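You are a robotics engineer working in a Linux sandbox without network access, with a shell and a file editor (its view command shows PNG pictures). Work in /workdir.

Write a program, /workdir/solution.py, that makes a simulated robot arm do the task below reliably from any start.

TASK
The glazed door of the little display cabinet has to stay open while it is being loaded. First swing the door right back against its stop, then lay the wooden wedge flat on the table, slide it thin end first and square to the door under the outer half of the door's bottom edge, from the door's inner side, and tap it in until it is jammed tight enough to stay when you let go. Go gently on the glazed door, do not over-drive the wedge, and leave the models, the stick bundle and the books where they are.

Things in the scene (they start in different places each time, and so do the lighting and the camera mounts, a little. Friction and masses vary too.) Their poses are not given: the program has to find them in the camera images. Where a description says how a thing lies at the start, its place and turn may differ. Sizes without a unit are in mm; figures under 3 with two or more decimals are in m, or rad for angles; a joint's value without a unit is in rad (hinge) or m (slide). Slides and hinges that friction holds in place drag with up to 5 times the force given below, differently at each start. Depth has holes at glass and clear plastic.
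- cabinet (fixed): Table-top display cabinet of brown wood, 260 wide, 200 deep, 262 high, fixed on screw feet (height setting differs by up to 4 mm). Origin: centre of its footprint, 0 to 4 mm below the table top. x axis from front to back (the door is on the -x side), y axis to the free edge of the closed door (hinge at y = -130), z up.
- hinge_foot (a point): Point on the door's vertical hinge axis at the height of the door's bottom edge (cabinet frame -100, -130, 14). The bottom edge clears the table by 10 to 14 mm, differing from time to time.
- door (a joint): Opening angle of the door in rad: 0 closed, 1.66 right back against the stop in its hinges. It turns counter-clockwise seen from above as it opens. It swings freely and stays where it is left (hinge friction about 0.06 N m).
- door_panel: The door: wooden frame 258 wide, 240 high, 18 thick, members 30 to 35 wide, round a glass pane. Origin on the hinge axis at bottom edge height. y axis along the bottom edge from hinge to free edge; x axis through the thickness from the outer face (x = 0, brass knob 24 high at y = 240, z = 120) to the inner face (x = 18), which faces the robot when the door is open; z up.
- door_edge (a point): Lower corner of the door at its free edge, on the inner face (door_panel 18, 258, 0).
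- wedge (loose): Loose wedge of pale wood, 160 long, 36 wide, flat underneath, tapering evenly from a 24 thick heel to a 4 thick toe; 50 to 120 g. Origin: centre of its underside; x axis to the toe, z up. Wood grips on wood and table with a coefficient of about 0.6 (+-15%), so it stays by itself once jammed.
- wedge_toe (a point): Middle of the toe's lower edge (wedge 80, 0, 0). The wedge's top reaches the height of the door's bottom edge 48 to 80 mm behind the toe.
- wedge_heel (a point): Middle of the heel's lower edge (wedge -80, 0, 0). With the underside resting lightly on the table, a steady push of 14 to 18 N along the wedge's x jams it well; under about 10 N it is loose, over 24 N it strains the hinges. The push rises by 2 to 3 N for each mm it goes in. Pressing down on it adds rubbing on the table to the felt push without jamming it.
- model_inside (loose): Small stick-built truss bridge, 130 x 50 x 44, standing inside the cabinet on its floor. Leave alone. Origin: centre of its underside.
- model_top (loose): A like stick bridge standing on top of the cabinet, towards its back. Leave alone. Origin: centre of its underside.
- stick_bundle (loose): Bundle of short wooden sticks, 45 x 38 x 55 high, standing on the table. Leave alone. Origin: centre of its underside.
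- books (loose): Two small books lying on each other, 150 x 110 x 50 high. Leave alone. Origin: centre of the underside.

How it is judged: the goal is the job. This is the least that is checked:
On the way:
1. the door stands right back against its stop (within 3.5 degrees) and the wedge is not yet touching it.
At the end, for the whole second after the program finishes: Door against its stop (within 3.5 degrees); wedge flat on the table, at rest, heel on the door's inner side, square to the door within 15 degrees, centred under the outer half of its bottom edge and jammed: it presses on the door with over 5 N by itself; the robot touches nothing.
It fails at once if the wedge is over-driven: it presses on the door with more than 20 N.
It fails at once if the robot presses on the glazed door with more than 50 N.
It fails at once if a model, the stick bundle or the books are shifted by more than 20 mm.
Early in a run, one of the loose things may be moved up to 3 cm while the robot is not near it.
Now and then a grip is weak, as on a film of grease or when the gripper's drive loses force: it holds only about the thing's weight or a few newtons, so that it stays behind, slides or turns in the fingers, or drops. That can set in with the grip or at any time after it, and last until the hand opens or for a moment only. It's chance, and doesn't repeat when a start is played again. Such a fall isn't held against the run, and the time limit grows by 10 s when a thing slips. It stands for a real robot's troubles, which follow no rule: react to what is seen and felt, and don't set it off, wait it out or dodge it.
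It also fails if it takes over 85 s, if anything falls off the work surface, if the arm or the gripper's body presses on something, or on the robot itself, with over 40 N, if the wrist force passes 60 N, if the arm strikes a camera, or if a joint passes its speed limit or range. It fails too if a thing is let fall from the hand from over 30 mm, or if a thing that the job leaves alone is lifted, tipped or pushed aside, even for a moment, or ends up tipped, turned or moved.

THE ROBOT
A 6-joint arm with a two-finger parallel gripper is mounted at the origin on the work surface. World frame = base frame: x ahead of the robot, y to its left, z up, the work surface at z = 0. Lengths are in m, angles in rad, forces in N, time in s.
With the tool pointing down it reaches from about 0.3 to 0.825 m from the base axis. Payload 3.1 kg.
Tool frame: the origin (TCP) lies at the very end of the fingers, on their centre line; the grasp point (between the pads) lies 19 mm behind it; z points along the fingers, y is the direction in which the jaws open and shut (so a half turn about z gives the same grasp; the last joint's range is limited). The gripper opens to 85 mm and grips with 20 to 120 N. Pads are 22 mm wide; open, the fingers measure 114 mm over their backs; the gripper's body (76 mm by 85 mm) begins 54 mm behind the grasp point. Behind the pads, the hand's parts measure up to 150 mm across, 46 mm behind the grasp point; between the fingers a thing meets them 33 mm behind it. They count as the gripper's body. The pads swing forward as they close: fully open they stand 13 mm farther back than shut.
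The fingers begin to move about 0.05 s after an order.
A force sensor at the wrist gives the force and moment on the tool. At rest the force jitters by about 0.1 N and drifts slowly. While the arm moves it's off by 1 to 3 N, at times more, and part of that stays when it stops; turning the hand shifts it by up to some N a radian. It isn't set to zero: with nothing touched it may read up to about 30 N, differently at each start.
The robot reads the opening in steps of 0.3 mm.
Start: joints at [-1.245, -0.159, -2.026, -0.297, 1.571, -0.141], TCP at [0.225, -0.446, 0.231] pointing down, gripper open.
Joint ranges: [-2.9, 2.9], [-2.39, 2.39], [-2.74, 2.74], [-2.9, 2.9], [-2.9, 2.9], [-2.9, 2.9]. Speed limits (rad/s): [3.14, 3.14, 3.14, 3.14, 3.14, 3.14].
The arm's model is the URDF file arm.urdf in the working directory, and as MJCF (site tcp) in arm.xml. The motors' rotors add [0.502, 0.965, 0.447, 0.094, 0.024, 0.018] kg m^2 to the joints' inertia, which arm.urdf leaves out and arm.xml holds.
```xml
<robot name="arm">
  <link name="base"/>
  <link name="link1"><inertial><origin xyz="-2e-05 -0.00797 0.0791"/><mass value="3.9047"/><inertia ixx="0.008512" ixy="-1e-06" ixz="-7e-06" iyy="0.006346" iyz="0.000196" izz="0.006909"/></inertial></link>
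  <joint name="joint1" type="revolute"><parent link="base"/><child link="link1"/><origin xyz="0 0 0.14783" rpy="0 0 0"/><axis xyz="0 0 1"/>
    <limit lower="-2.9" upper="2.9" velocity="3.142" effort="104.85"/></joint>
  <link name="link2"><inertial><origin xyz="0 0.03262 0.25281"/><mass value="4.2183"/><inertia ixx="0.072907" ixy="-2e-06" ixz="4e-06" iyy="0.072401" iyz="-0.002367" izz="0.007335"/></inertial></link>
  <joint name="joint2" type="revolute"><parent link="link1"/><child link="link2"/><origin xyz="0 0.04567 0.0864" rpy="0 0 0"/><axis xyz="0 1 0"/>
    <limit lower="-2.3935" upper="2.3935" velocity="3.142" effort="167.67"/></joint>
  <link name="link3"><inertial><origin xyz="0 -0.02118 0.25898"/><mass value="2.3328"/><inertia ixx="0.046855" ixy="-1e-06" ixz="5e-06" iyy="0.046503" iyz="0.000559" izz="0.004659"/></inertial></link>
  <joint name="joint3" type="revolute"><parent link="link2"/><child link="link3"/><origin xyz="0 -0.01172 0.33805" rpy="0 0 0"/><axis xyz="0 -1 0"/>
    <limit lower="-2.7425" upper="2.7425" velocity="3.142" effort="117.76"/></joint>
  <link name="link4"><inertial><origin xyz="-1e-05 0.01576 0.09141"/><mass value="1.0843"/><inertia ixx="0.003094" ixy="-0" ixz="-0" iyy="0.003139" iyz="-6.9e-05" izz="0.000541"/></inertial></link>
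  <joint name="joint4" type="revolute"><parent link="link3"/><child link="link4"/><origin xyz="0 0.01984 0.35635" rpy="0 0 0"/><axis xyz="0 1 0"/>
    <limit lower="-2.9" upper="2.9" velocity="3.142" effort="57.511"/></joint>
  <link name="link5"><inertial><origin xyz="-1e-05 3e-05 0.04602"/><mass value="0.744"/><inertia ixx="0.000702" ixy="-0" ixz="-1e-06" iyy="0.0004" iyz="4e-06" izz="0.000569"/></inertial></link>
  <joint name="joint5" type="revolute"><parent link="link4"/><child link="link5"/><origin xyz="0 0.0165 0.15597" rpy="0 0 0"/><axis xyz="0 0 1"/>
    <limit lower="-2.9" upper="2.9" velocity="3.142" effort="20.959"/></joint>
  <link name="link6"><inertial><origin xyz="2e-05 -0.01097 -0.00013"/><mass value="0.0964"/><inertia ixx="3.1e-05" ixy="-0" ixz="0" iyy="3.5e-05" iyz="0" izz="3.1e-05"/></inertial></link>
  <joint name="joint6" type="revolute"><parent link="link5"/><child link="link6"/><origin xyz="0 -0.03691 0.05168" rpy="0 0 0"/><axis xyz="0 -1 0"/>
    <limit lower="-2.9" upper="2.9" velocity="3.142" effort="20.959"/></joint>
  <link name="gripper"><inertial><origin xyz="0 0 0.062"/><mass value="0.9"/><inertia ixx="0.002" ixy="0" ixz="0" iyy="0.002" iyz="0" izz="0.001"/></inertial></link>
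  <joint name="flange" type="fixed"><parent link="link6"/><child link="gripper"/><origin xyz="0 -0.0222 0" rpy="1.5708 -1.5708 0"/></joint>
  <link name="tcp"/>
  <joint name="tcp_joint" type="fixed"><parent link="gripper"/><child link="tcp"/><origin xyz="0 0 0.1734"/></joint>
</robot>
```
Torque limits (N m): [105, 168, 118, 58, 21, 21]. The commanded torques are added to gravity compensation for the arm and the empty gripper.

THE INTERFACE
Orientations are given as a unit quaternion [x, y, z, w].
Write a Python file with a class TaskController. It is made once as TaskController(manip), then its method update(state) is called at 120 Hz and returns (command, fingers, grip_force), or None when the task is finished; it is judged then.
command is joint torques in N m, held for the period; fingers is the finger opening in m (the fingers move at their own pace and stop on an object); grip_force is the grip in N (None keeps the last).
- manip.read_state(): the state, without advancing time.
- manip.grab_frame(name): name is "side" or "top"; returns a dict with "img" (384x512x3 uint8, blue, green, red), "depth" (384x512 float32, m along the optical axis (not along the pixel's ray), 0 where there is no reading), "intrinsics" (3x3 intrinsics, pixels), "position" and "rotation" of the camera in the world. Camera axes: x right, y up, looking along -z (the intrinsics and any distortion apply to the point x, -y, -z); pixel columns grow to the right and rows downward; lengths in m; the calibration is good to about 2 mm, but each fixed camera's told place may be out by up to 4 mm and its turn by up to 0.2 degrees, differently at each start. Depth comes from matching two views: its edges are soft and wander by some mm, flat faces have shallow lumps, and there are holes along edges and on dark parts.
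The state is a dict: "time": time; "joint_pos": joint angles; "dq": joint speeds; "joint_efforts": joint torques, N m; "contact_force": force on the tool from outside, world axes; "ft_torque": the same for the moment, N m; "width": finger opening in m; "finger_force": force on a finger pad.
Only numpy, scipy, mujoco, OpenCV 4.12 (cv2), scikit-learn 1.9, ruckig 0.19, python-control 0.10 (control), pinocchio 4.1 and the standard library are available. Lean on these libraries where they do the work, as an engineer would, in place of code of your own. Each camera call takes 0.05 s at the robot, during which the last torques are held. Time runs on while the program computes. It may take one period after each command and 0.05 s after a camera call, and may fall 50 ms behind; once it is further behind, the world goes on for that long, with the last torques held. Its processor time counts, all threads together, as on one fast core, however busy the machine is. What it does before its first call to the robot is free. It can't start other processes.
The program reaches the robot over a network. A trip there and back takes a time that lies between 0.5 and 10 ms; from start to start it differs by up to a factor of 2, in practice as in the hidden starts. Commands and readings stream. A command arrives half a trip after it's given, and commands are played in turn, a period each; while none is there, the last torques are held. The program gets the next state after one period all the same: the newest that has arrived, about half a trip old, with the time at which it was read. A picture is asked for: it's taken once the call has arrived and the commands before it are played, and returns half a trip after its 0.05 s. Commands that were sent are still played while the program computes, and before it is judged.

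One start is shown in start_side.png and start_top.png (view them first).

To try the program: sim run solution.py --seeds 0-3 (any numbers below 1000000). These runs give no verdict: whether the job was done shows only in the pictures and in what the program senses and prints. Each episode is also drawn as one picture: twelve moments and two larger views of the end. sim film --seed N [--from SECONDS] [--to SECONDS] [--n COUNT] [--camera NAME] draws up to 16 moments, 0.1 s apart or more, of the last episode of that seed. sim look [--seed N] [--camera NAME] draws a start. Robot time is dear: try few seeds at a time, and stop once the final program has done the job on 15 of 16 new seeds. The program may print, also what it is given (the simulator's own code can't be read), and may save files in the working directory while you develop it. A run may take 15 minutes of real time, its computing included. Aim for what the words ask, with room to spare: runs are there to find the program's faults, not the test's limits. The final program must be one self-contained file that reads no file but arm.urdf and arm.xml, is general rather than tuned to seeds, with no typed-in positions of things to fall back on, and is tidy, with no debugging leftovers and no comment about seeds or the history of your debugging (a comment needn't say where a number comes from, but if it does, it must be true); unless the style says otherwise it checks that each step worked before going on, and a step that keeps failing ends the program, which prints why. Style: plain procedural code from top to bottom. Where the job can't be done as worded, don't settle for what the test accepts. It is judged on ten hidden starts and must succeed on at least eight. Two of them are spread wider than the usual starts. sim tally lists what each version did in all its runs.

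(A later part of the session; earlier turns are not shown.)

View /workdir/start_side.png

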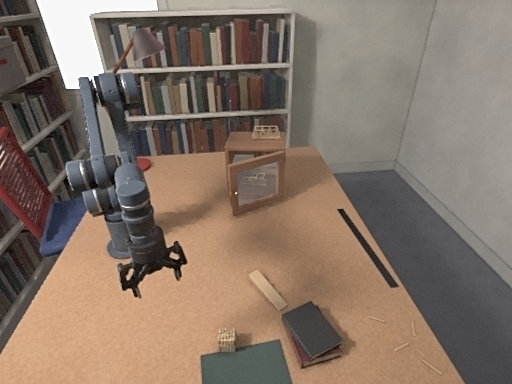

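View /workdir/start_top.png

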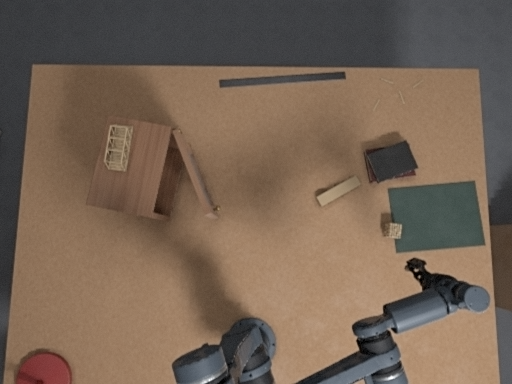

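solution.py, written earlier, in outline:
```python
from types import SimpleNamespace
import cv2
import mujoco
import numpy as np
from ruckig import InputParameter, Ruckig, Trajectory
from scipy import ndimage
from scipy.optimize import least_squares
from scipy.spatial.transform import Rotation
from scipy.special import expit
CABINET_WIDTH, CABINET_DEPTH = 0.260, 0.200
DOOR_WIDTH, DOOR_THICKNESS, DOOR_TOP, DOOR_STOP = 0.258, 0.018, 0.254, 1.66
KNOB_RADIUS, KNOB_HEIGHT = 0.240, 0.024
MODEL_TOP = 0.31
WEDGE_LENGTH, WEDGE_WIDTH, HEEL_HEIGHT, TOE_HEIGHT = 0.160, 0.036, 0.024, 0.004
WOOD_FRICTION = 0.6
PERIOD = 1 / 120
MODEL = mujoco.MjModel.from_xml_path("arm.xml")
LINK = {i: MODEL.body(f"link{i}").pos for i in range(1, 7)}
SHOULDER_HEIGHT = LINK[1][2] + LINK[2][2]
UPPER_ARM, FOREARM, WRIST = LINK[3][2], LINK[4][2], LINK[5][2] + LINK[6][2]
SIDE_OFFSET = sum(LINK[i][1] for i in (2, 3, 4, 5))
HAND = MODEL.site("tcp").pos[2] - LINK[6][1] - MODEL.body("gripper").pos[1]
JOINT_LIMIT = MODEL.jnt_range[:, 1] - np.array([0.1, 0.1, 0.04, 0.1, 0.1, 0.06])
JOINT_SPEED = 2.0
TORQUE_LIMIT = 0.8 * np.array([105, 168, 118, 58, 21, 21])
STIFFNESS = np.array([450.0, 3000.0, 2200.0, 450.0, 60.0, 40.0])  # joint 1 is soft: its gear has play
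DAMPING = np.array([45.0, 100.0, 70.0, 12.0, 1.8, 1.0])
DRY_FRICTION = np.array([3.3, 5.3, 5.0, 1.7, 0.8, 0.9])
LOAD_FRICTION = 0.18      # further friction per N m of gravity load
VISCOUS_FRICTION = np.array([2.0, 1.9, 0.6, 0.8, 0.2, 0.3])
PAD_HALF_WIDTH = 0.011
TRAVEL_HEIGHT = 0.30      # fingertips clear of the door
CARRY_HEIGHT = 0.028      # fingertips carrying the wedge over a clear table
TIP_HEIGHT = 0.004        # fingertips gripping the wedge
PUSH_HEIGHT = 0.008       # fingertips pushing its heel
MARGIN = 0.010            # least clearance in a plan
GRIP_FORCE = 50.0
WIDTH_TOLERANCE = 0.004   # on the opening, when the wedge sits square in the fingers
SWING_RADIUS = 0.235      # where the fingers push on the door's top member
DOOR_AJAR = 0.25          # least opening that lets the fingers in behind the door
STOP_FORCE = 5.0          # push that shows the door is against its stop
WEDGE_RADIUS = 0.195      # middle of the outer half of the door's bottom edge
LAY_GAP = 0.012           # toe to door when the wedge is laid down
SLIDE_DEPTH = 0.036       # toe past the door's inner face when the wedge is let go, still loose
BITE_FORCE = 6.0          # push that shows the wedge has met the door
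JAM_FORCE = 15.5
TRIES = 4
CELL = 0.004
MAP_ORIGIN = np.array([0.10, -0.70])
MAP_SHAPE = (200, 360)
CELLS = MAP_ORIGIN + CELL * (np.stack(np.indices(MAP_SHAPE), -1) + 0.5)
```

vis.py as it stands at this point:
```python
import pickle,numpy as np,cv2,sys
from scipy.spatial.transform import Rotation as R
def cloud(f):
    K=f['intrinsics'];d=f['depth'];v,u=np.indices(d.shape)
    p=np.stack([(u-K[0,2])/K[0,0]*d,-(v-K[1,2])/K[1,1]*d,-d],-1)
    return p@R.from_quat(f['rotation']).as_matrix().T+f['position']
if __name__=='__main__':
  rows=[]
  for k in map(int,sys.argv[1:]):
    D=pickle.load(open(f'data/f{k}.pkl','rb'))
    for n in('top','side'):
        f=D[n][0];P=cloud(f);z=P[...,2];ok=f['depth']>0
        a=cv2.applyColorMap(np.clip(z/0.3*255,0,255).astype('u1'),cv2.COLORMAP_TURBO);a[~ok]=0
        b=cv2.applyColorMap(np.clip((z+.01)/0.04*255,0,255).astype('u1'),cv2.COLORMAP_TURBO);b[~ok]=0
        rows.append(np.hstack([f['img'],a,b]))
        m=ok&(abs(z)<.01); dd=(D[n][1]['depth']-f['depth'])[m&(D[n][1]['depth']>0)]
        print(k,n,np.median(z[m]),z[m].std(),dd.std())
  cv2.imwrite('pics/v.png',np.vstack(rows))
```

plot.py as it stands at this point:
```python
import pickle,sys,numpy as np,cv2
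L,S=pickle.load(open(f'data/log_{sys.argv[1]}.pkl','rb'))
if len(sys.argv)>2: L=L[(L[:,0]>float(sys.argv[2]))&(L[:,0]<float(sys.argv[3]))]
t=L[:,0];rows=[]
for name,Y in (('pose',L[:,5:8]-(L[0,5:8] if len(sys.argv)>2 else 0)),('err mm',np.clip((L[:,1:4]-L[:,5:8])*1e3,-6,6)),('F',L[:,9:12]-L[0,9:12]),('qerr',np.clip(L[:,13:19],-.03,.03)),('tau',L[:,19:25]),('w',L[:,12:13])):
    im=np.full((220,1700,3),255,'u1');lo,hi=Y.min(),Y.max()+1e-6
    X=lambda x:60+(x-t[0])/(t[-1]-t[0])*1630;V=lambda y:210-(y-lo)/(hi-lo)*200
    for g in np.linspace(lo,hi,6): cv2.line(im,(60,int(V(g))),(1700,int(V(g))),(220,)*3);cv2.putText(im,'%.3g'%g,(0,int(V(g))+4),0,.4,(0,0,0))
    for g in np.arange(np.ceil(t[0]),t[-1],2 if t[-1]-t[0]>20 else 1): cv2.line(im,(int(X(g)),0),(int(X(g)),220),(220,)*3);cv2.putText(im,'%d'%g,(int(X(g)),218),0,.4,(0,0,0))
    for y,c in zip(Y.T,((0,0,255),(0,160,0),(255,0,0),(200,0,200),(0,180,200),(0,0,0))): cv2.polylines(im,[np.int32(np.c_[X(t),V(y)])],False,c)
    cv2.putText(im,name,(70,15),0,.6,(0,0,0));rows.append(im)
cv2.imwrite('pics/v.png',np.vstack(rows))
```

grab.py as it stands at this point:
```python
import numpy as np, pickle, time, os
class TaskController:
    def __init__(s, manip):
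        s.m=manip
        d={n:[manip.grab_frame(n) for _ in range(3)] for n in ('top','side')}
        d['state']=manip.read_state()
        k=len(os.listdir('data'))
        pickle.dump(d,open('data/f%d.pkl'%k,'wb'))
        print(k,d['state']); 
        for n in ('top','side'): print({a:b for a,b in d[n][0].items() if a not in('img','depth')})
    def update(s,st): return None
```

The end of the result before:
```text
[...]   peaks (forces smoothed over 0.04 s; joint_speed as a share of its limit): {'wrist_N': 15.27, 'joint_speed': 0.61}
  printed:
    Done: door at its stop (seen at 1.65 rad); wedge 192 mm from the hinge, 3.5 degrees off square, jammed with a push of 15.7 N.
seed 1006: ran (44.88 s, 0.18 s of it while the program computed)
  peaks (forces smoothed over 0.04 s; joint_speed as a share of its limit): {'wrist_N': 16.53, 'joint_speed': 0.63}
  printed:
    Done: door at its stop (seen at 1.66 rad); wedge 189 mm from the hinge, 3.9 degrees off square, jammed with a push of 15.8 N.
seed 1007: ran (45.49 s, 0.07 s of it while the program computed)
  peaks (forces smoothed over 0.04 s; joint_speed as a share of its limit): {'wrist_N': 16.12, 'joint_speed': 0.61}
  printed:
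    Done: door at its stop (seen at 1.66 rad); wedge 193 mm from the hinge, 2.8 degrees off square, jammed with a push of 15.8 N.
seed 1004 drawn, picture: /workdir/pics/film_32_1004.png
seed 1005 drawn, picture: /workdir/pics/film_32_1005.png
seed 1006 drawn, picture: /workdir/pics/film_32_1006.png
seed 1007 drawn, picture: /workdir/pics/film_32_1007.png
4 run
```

```bash
cd /workdir; sed -i "s#k=len(os.listdir('data'))#k=100+len([f for f in os.listdir('data') if f[0]=='f'])-12#" grab.py; sim run grab.py --seeds 1000-1000 | head -1; sim run grab.py --seeds 1003-1003 | head -1; ls data | grep ^f
cat > t6.py <<'E'
import pickle
from solution import *
np.set_printoptions(precision=4,suppress=True)
T=[]
for k in [100,101]+list(range(12)):
    D=pickle.load(open(f'data/f{k}.pkl','rb'))
    top=table_points(D['top']);side=table_points(D['side']);c=find_cabinet(top);a=find_door(top,c)
    ys=[find_cabinet(table_points([f])).yaw for f in D['top']]
    # front edge of the top, and near side wall
    x,y=to_local(side,c.hinge,c.yaw);m=(abs(x-.018)<.02)&(side[:,2]>.245)&(side[:,2]<.257)&(y>.05)&(y<.25)
    e=top[abs(top[:,2]-DOOR_TOP)<.015];xd,yd=to_local(e,c.hinge,c.yaw+a);md=(abs(xd-.009)<.02)&(yd>.05)&(yd<.25)
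    print(k,c.hinge,round(c.yaw,3),np.array(ys)-c.yaw,'side front',np.polyfit(y[m]-.15,x[m],1),'door line',np.polyfit(yd[md],xd[md],1))
    if k>=100:
        im=np.zeros((600,800,3),'u1');P=top[top[:,2]>.2];col=cv2.applyColorMap(np.uint8(np.clip((P[:,2]-.2)/.1,0,1)*255)[:,None],cv2.COLORMAP_TURBO)[:,0]
        px=lambda p:np.int32(np.stack([(c.hinge[1]+.27-p[...,1])*1500,(c.hinge[0]+.07-p[...,0])*1500],-1))
        for p,cc in zip(px(P),col): cv2.circle(im,tuple(map(int,p)),2,cc.tolist(),-1)
        cv2.polylines(im,[px(np.array([door_point(c,0,x,y) for x,y in((.018,0),(.2,0),(.2,.26),(.018,.26))])),px(np.array([door_point(c,a,x,y) for x,y in((.018,0),(0,0),(0,.258),(.018,.258))]))],True,(255,255,255))
        T.append(im)
cv2.imwrite('pics/v.png',np.hstack(T))
E
python3 t6.py
```

View /workdir/pics/v.png

View /workdir/pics/film_28_1000.png

```text
seed 1000: ran (1.61 s)
seed 1003: ran (1.61 s)
f0.pkl
f1.pkl
f10.pkl
f100.pkl
f101.pkl
f11.pkl
f2.pkl
f3.pkl
f4.pkl
f5.pkl
f6.pkl
f7.pkl
f8.pkl
f9.pkl
100 [0.6233 0.3004] 1.473 [-0.003  -0.0039 -0.0131] side front [-0.0148  0.0251] door line [0.0045 0.0082]
101 [0.6011 0.2373] 1.637 [0.0094 0.0143 0.011 ] side front [0.0245 0.02  ] door line [-0.001   0.0089]
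0 [0.6202 0.2861] 1.387 [-0.0045 -0.0062 -0.0081] side front [0.0104 0.0196] door line [0.0091 0.0073]
1 [0.6533 0.1895] 1.756 [-0.0111 -0.0001 -0.0059] side front [0.0113 0.0175] door line [-0.0236  0.0133]
2 [0.6568 0.2793] 1.402 [-0.0044  0.0094 -0.0084] side front [-0.0051  0.0254] door line [0.0118 0.0068]
3 [0.6485 0.1637] 1.578 [-0.0036 -0.0043 -0.0016] side front [-0.0207  0.0256] door line [-0.0169  0.0119]
4 [0.6613 0.1462] 1.409 [-0.0066 -0.0107 -0.0039] side front [-0.0095  0.0204] door line [-0.0046  0.0095]
5 [0.6276 0.307 ] 1.527 [-0.015  -0.0148  0.0116] side front [-0.0053  0.0223] door line [-0.0101  0.0108]
6 [0.625  0.3197] 1.488 [ 0.007  -0.0072  0.0009] side front [0.016  0.0222] door line [0.0211 0.0051]
7 [0.6123 0.2735] 1.67 [0.0056 0.0021 0.0047] side front [0.0132 0.018 ] door line [0.0017 0.0086]
8 [0.6556 0.2531] 1.469 [-0.015   0.0028 -0.0092] side front [-0.0259  0.0202] door line [0.0199 0.0054]
9 [0.6427 0.2241] 1.422 [-0.0163  0.0154 -0.0044] side front [-0.0094  0.0268] door line [-0.0031  0.0095]
10 [0.5901 0.1397] 1.67 [ 0.0001 -0.0154  0.0061] side front [-0.0107  0.0157] door line [-0.0289  0.014 ]
11 [0.5889 0.2567] 1.387 [ 0.0033 -0.0003 -0.0014] side front [-0.0073  0.0113] door line [0.0168 0.0061]
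```

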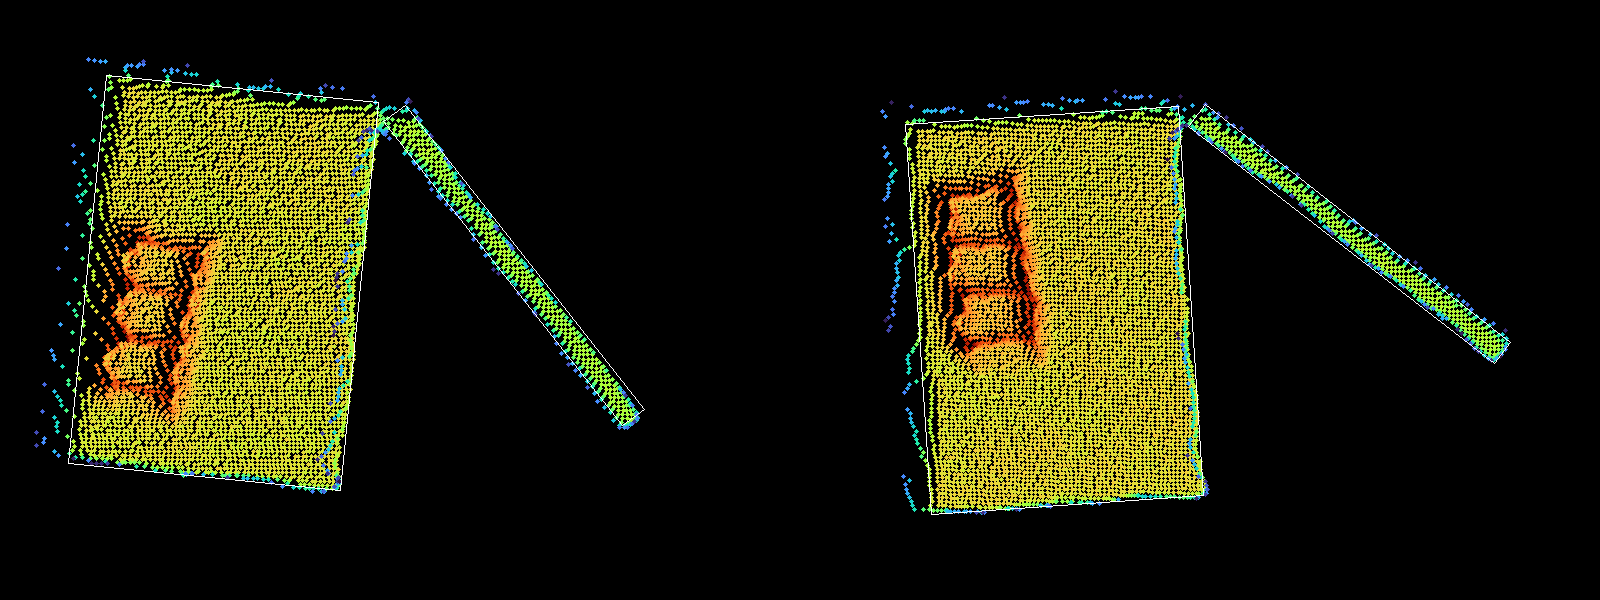

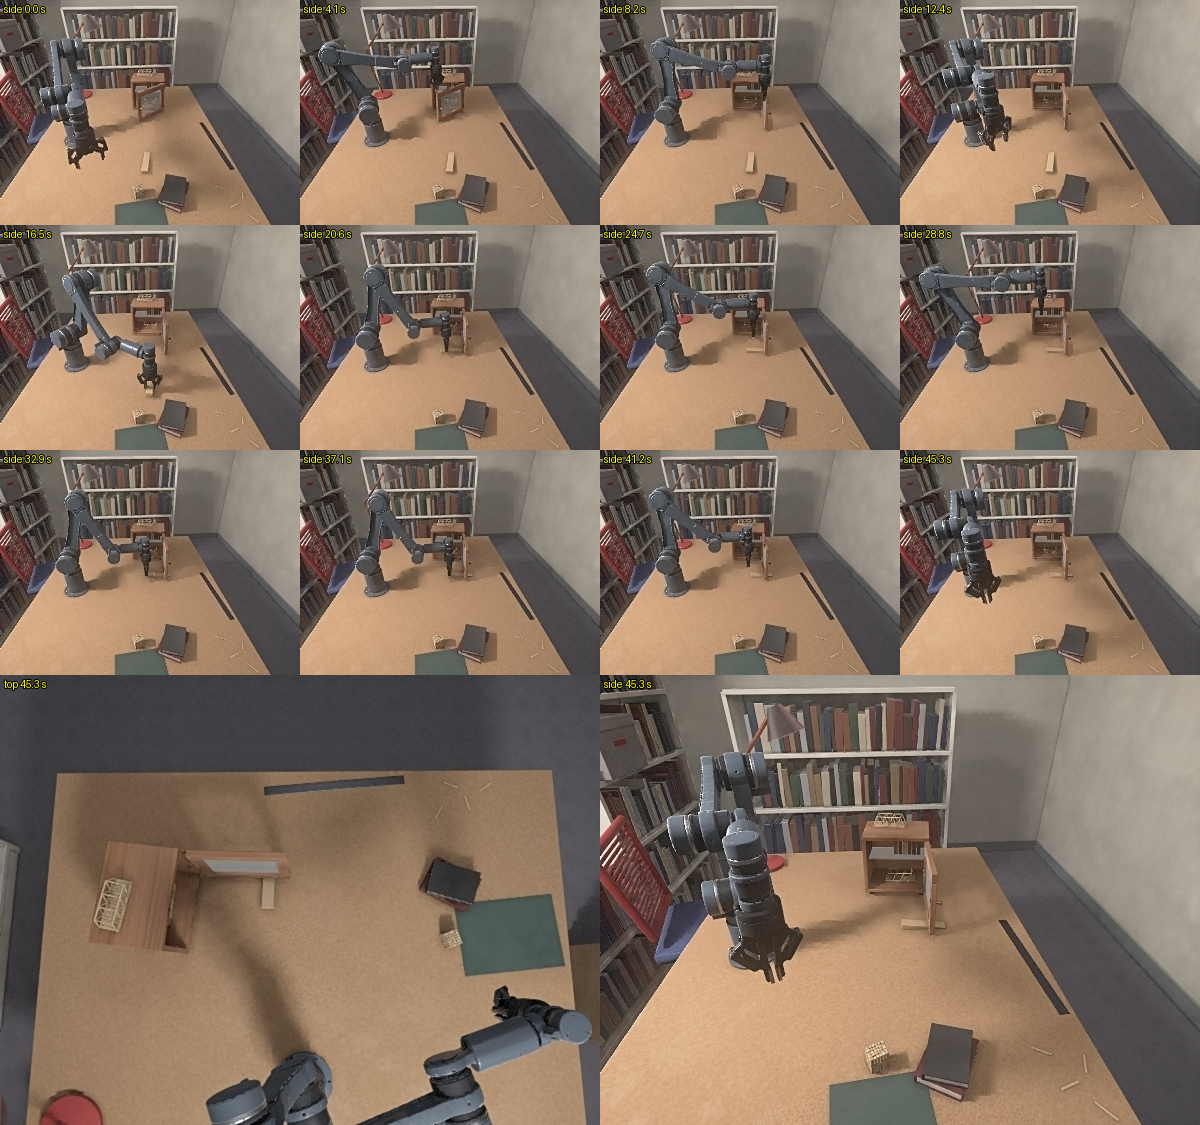

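```bash
cd /workdir; sim run solution.py --seeds 1008-1011 | grep -v drawn;  sim run solution.py --seeds 1012-1015 | grep -v drawn; sim tally | tail -4; python3 -c "
import cv2,numpy as np,glob
T=[]
for s in range(1000,1016):
    im=cv2.imread(glob.glob(f'pics/film_*_{s}.png')[0]);t=cv2.resize(im[790:990,70:500],None,fx=1.15,fy=1.15);cv2.putText(t,str(s),(5,20),0,.7,(255,255,255),2)
    T.append(np.vstack([t,cv2.resize(im[800:1000,790:1100],(t.shape[1],318))[40:270]]))
cv2.imwrite('pics/m.png',np.vstack([np.hstack(T[i:i+4]) for i in range(0,16,4)]))"
```

View /workdir/pics/m.png

```text
seed 1008: ran (44.17 s, 0.06 s of it while the program computed)
  peaks (forces smoothed over 0.04 s; joint_speed as a share of its limit): {'wrist_N': 16.1, 'joint_speed': 0.63}
  printed:
    Done: door at its stop (seen at 1.63 rad); wedge 197 mm from the hinge, 3.3 degrees off square, jammed with a push of 15.9 N.
seed 1009: ran (44.63 s, 0.05 s of it while the program computed)
  peaks (forces smoothed over 0.04 s; joint_speed as a share of its limit): {'wrist_N': 16.03, 'joint_speed': 0.63}
  printed:
    Done: door at its stop (seen at 1.64 rad); wedge 195 mm from the hinge, 2.4 degrees off square, jammed with a push of 15.4 N.
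seed 1010: ran (45.73 s, 0.24 s of it while the program computed)
  peaks (forces smoothed over 0.04 s; joint_speed as a share of its limit): {'wrist_N': 15.2, 'joint_speed': 0.63}
  printed:
    Done: door at its stop (seen at 1.65 rad); wedge 194 mm from the hinge, 0.6 degrees off square, jammed with a push of 15.8 N.
seed 1011: ran (44.46 s, 0.07 s of it while the program computed)
  peaks (forces smoothed over 0.04 s; joint_speed as a share of its limit): {'wrist_N': 16.45, 'joint_speed': 0.63}
  printed:
    Done: door at its stop (seen at 1.64 rad); wedge 189 mm from the hinge, 2.5 degrees off square, jammed with a push of 15.8 N.
4 run
seed 1012: ran (44.02 s, 0.23 s of it while the program computed)
  peaks (forces smoothed over 0.04 s; joint_speed as a share of its limit): {'wrist_N': 16.17, 'joint_speed': 0.63}
  printed:
    Done: door at its stop (seen at 1.64 rad); wedge 194 mm from the hinge, 2.2 degrees off square, jammed with a push of 15.8 N.
seed 1013: ran (44.48 s, 0.15 s of it while the program computed)
  peaks (forces smoothed over 0.04 s; joint_speed as a share of its limit): {'wrist_N': 16.29, 'joint_speed': 0.63}
  printed:
    Done: door at its stop (seen at 1.65 rad); wedge 196 mm from the hinge, 0.3 degrees off square, jammed with a push of 15.6 N.
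seed 1014: ran (44.72 s, 0.2 s of it while the program computed)
  peaks (forces smoothed over 0.04 s; joint_speed as a share of its limit): {'wrist_N': 15.9, 'joint_speed': 0.63}
  printed:
    Done: door at its stop (seen at 1.64 rad); wedge 196 mm from the hinge, 1.3 degrees off square, jammed with a push of 15.9 N.
seed 1015: ran (56.97 s, 0.16 s of it while the program computed)
  peaks (forces smoothed over 0.04 s; joint_speed as a share of its limit): {'wrist_N': 15.95, 'joint_speed': 0.64}
  printed:
    Done: door at its stop (seen at 1.63 rad); wedge 196 mm from the hinge, 1.5 degrees off square, jammed with a push of 15.6 N.
4 run
version 9, dev.py: 1 runs, on seeds 38; peak wrist force 17 N, highest fall 0 mm, largest shift of a thing to be left alone 0 mm
version 10, dev.py: 3 runs, on seeds 27,35,45; peak wrist force 18 N, highest fall 0 mm, largest shift of a thing to be left alone 0 mm
version 11, solution.py as it stands: 16 runs, on seeds 1000-1015; peak wrist force 17 N, highest fall 0 mm, largest shift of a thing to be left alone 0 mm
version 12, grab.py: 2 runs, on seeds 1000,1003; peak wrist force 4 N, highest fall 0 mm, largest shift of a thing to be left alone 0 mm
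```

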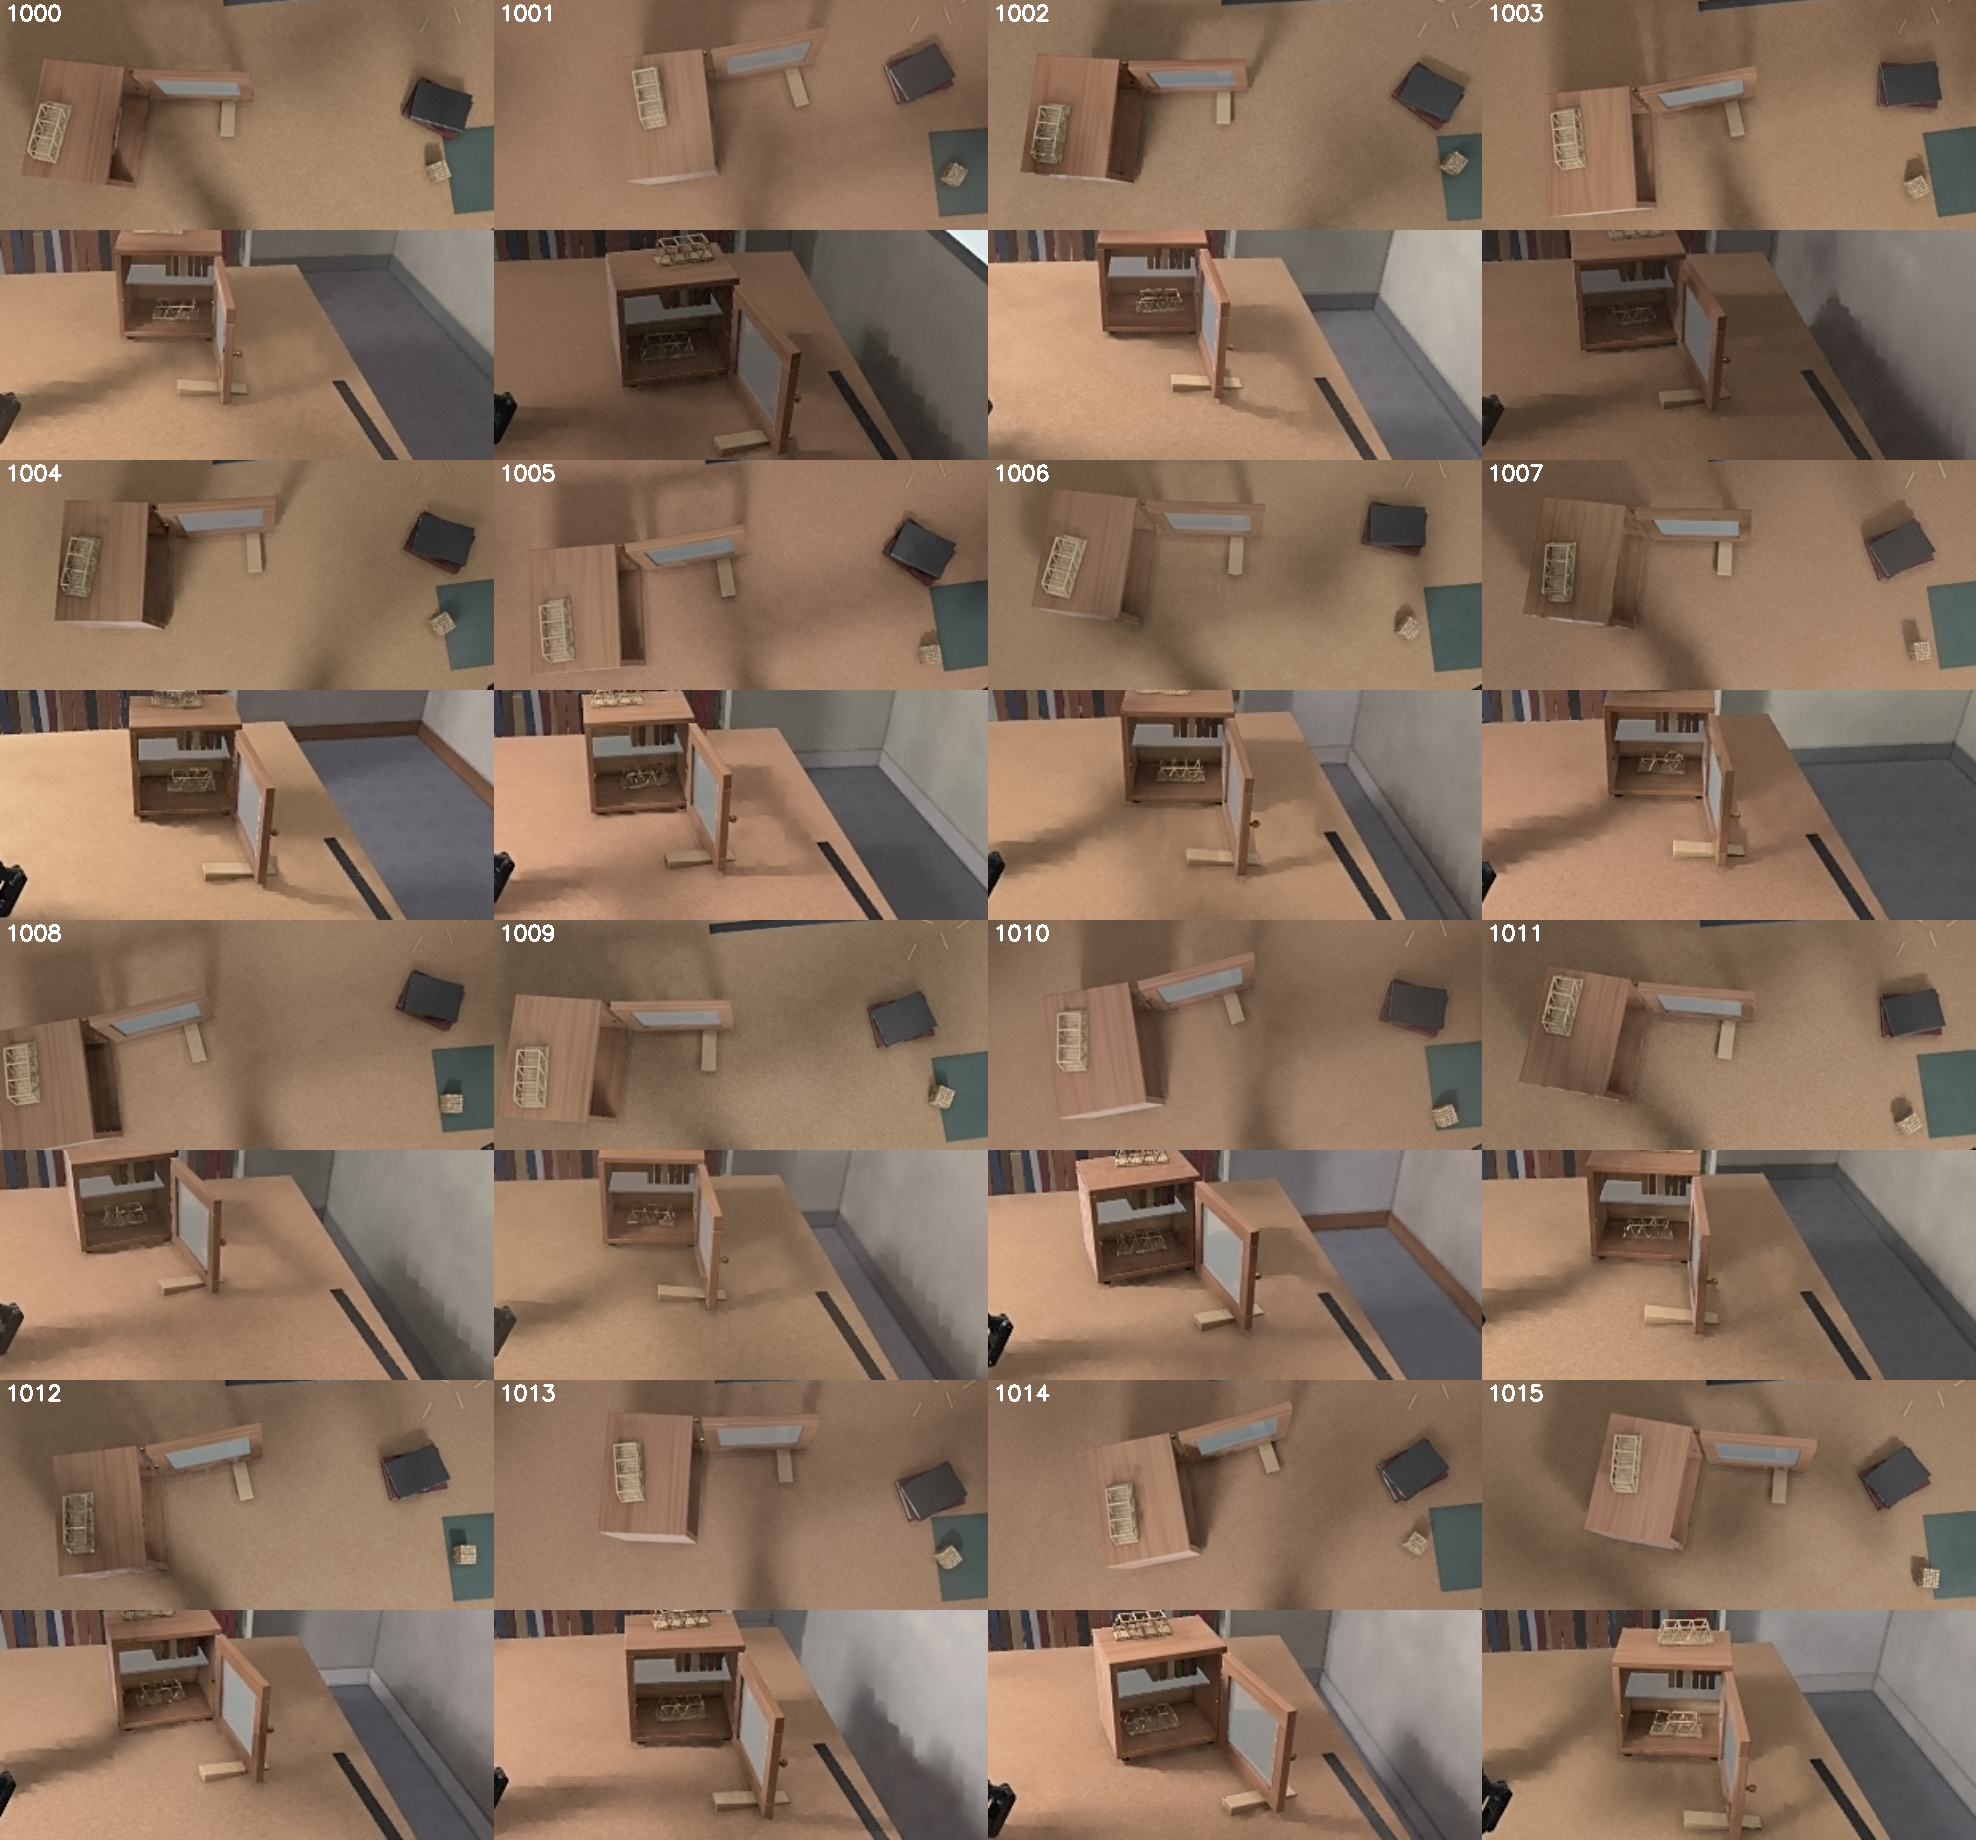

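```bash
cd /workdir; cp pics/film_*_1015.png pics/v.png; mkdir -p dev; mv a.txt b.txt dev*.py exp*.py f1.py f2.py geo.py grab.py ident.py ortho.py part1.py plot.py pulltail.py retail.py t?.py vis.py data dev/; rm -rf __pycache__; ls; sim tally | grep stands
```

View /workdir/pics/v.png

```text
arm.urdf
arm.xml
dev
pics
solution.py
start_side.png
start_top.png
version 11, solution.py as it stands: 16 runs, on seeds 1000-1015; peak wrist force 17 N, highest fall 0 mm, largest shift of a thing to be left alone 0 mm
```

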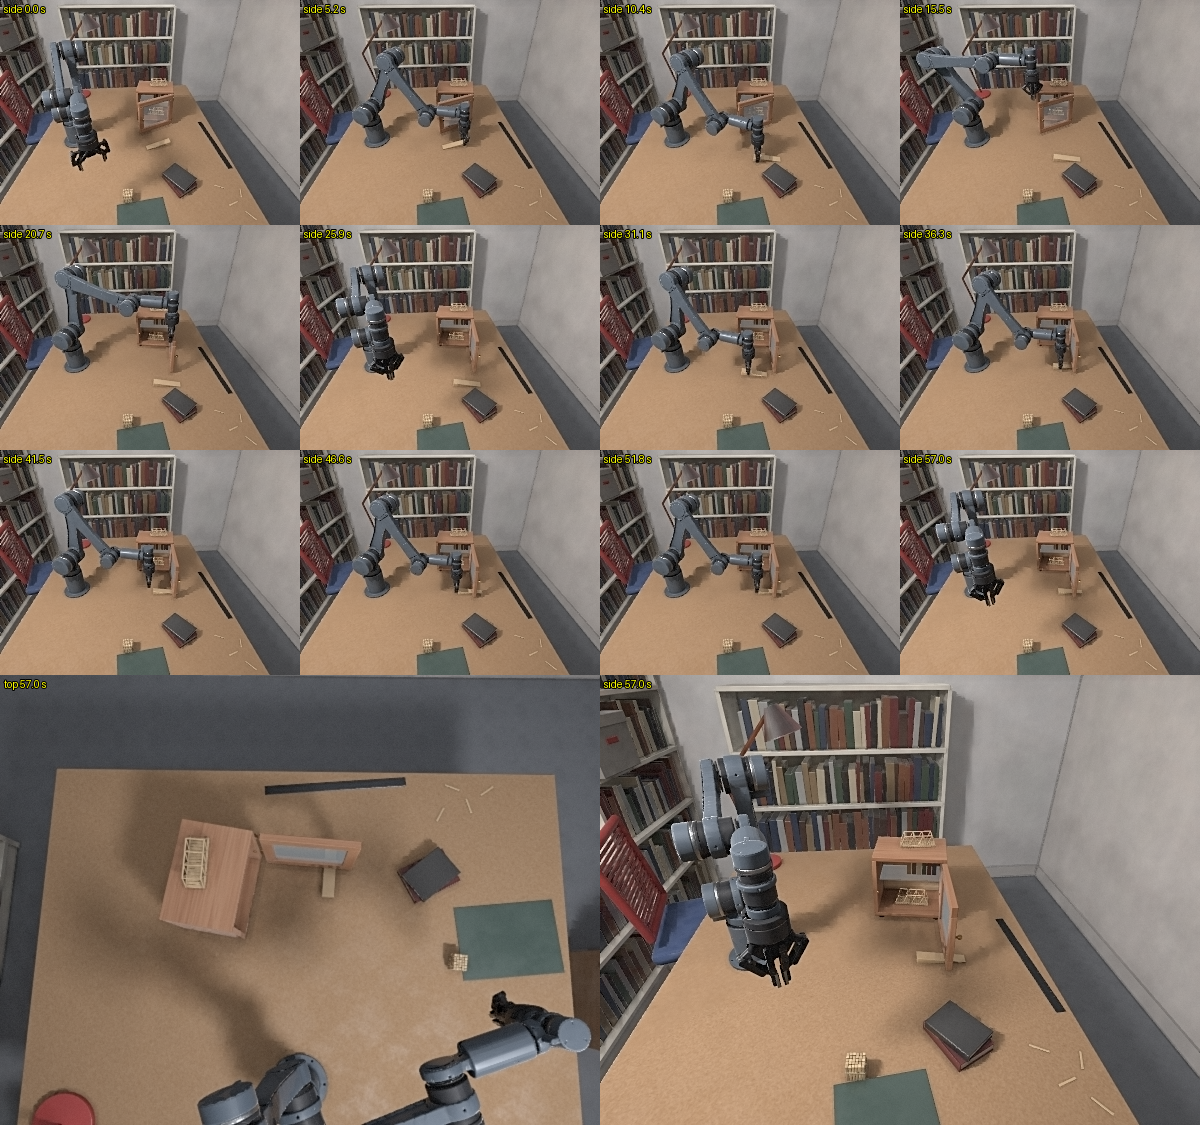

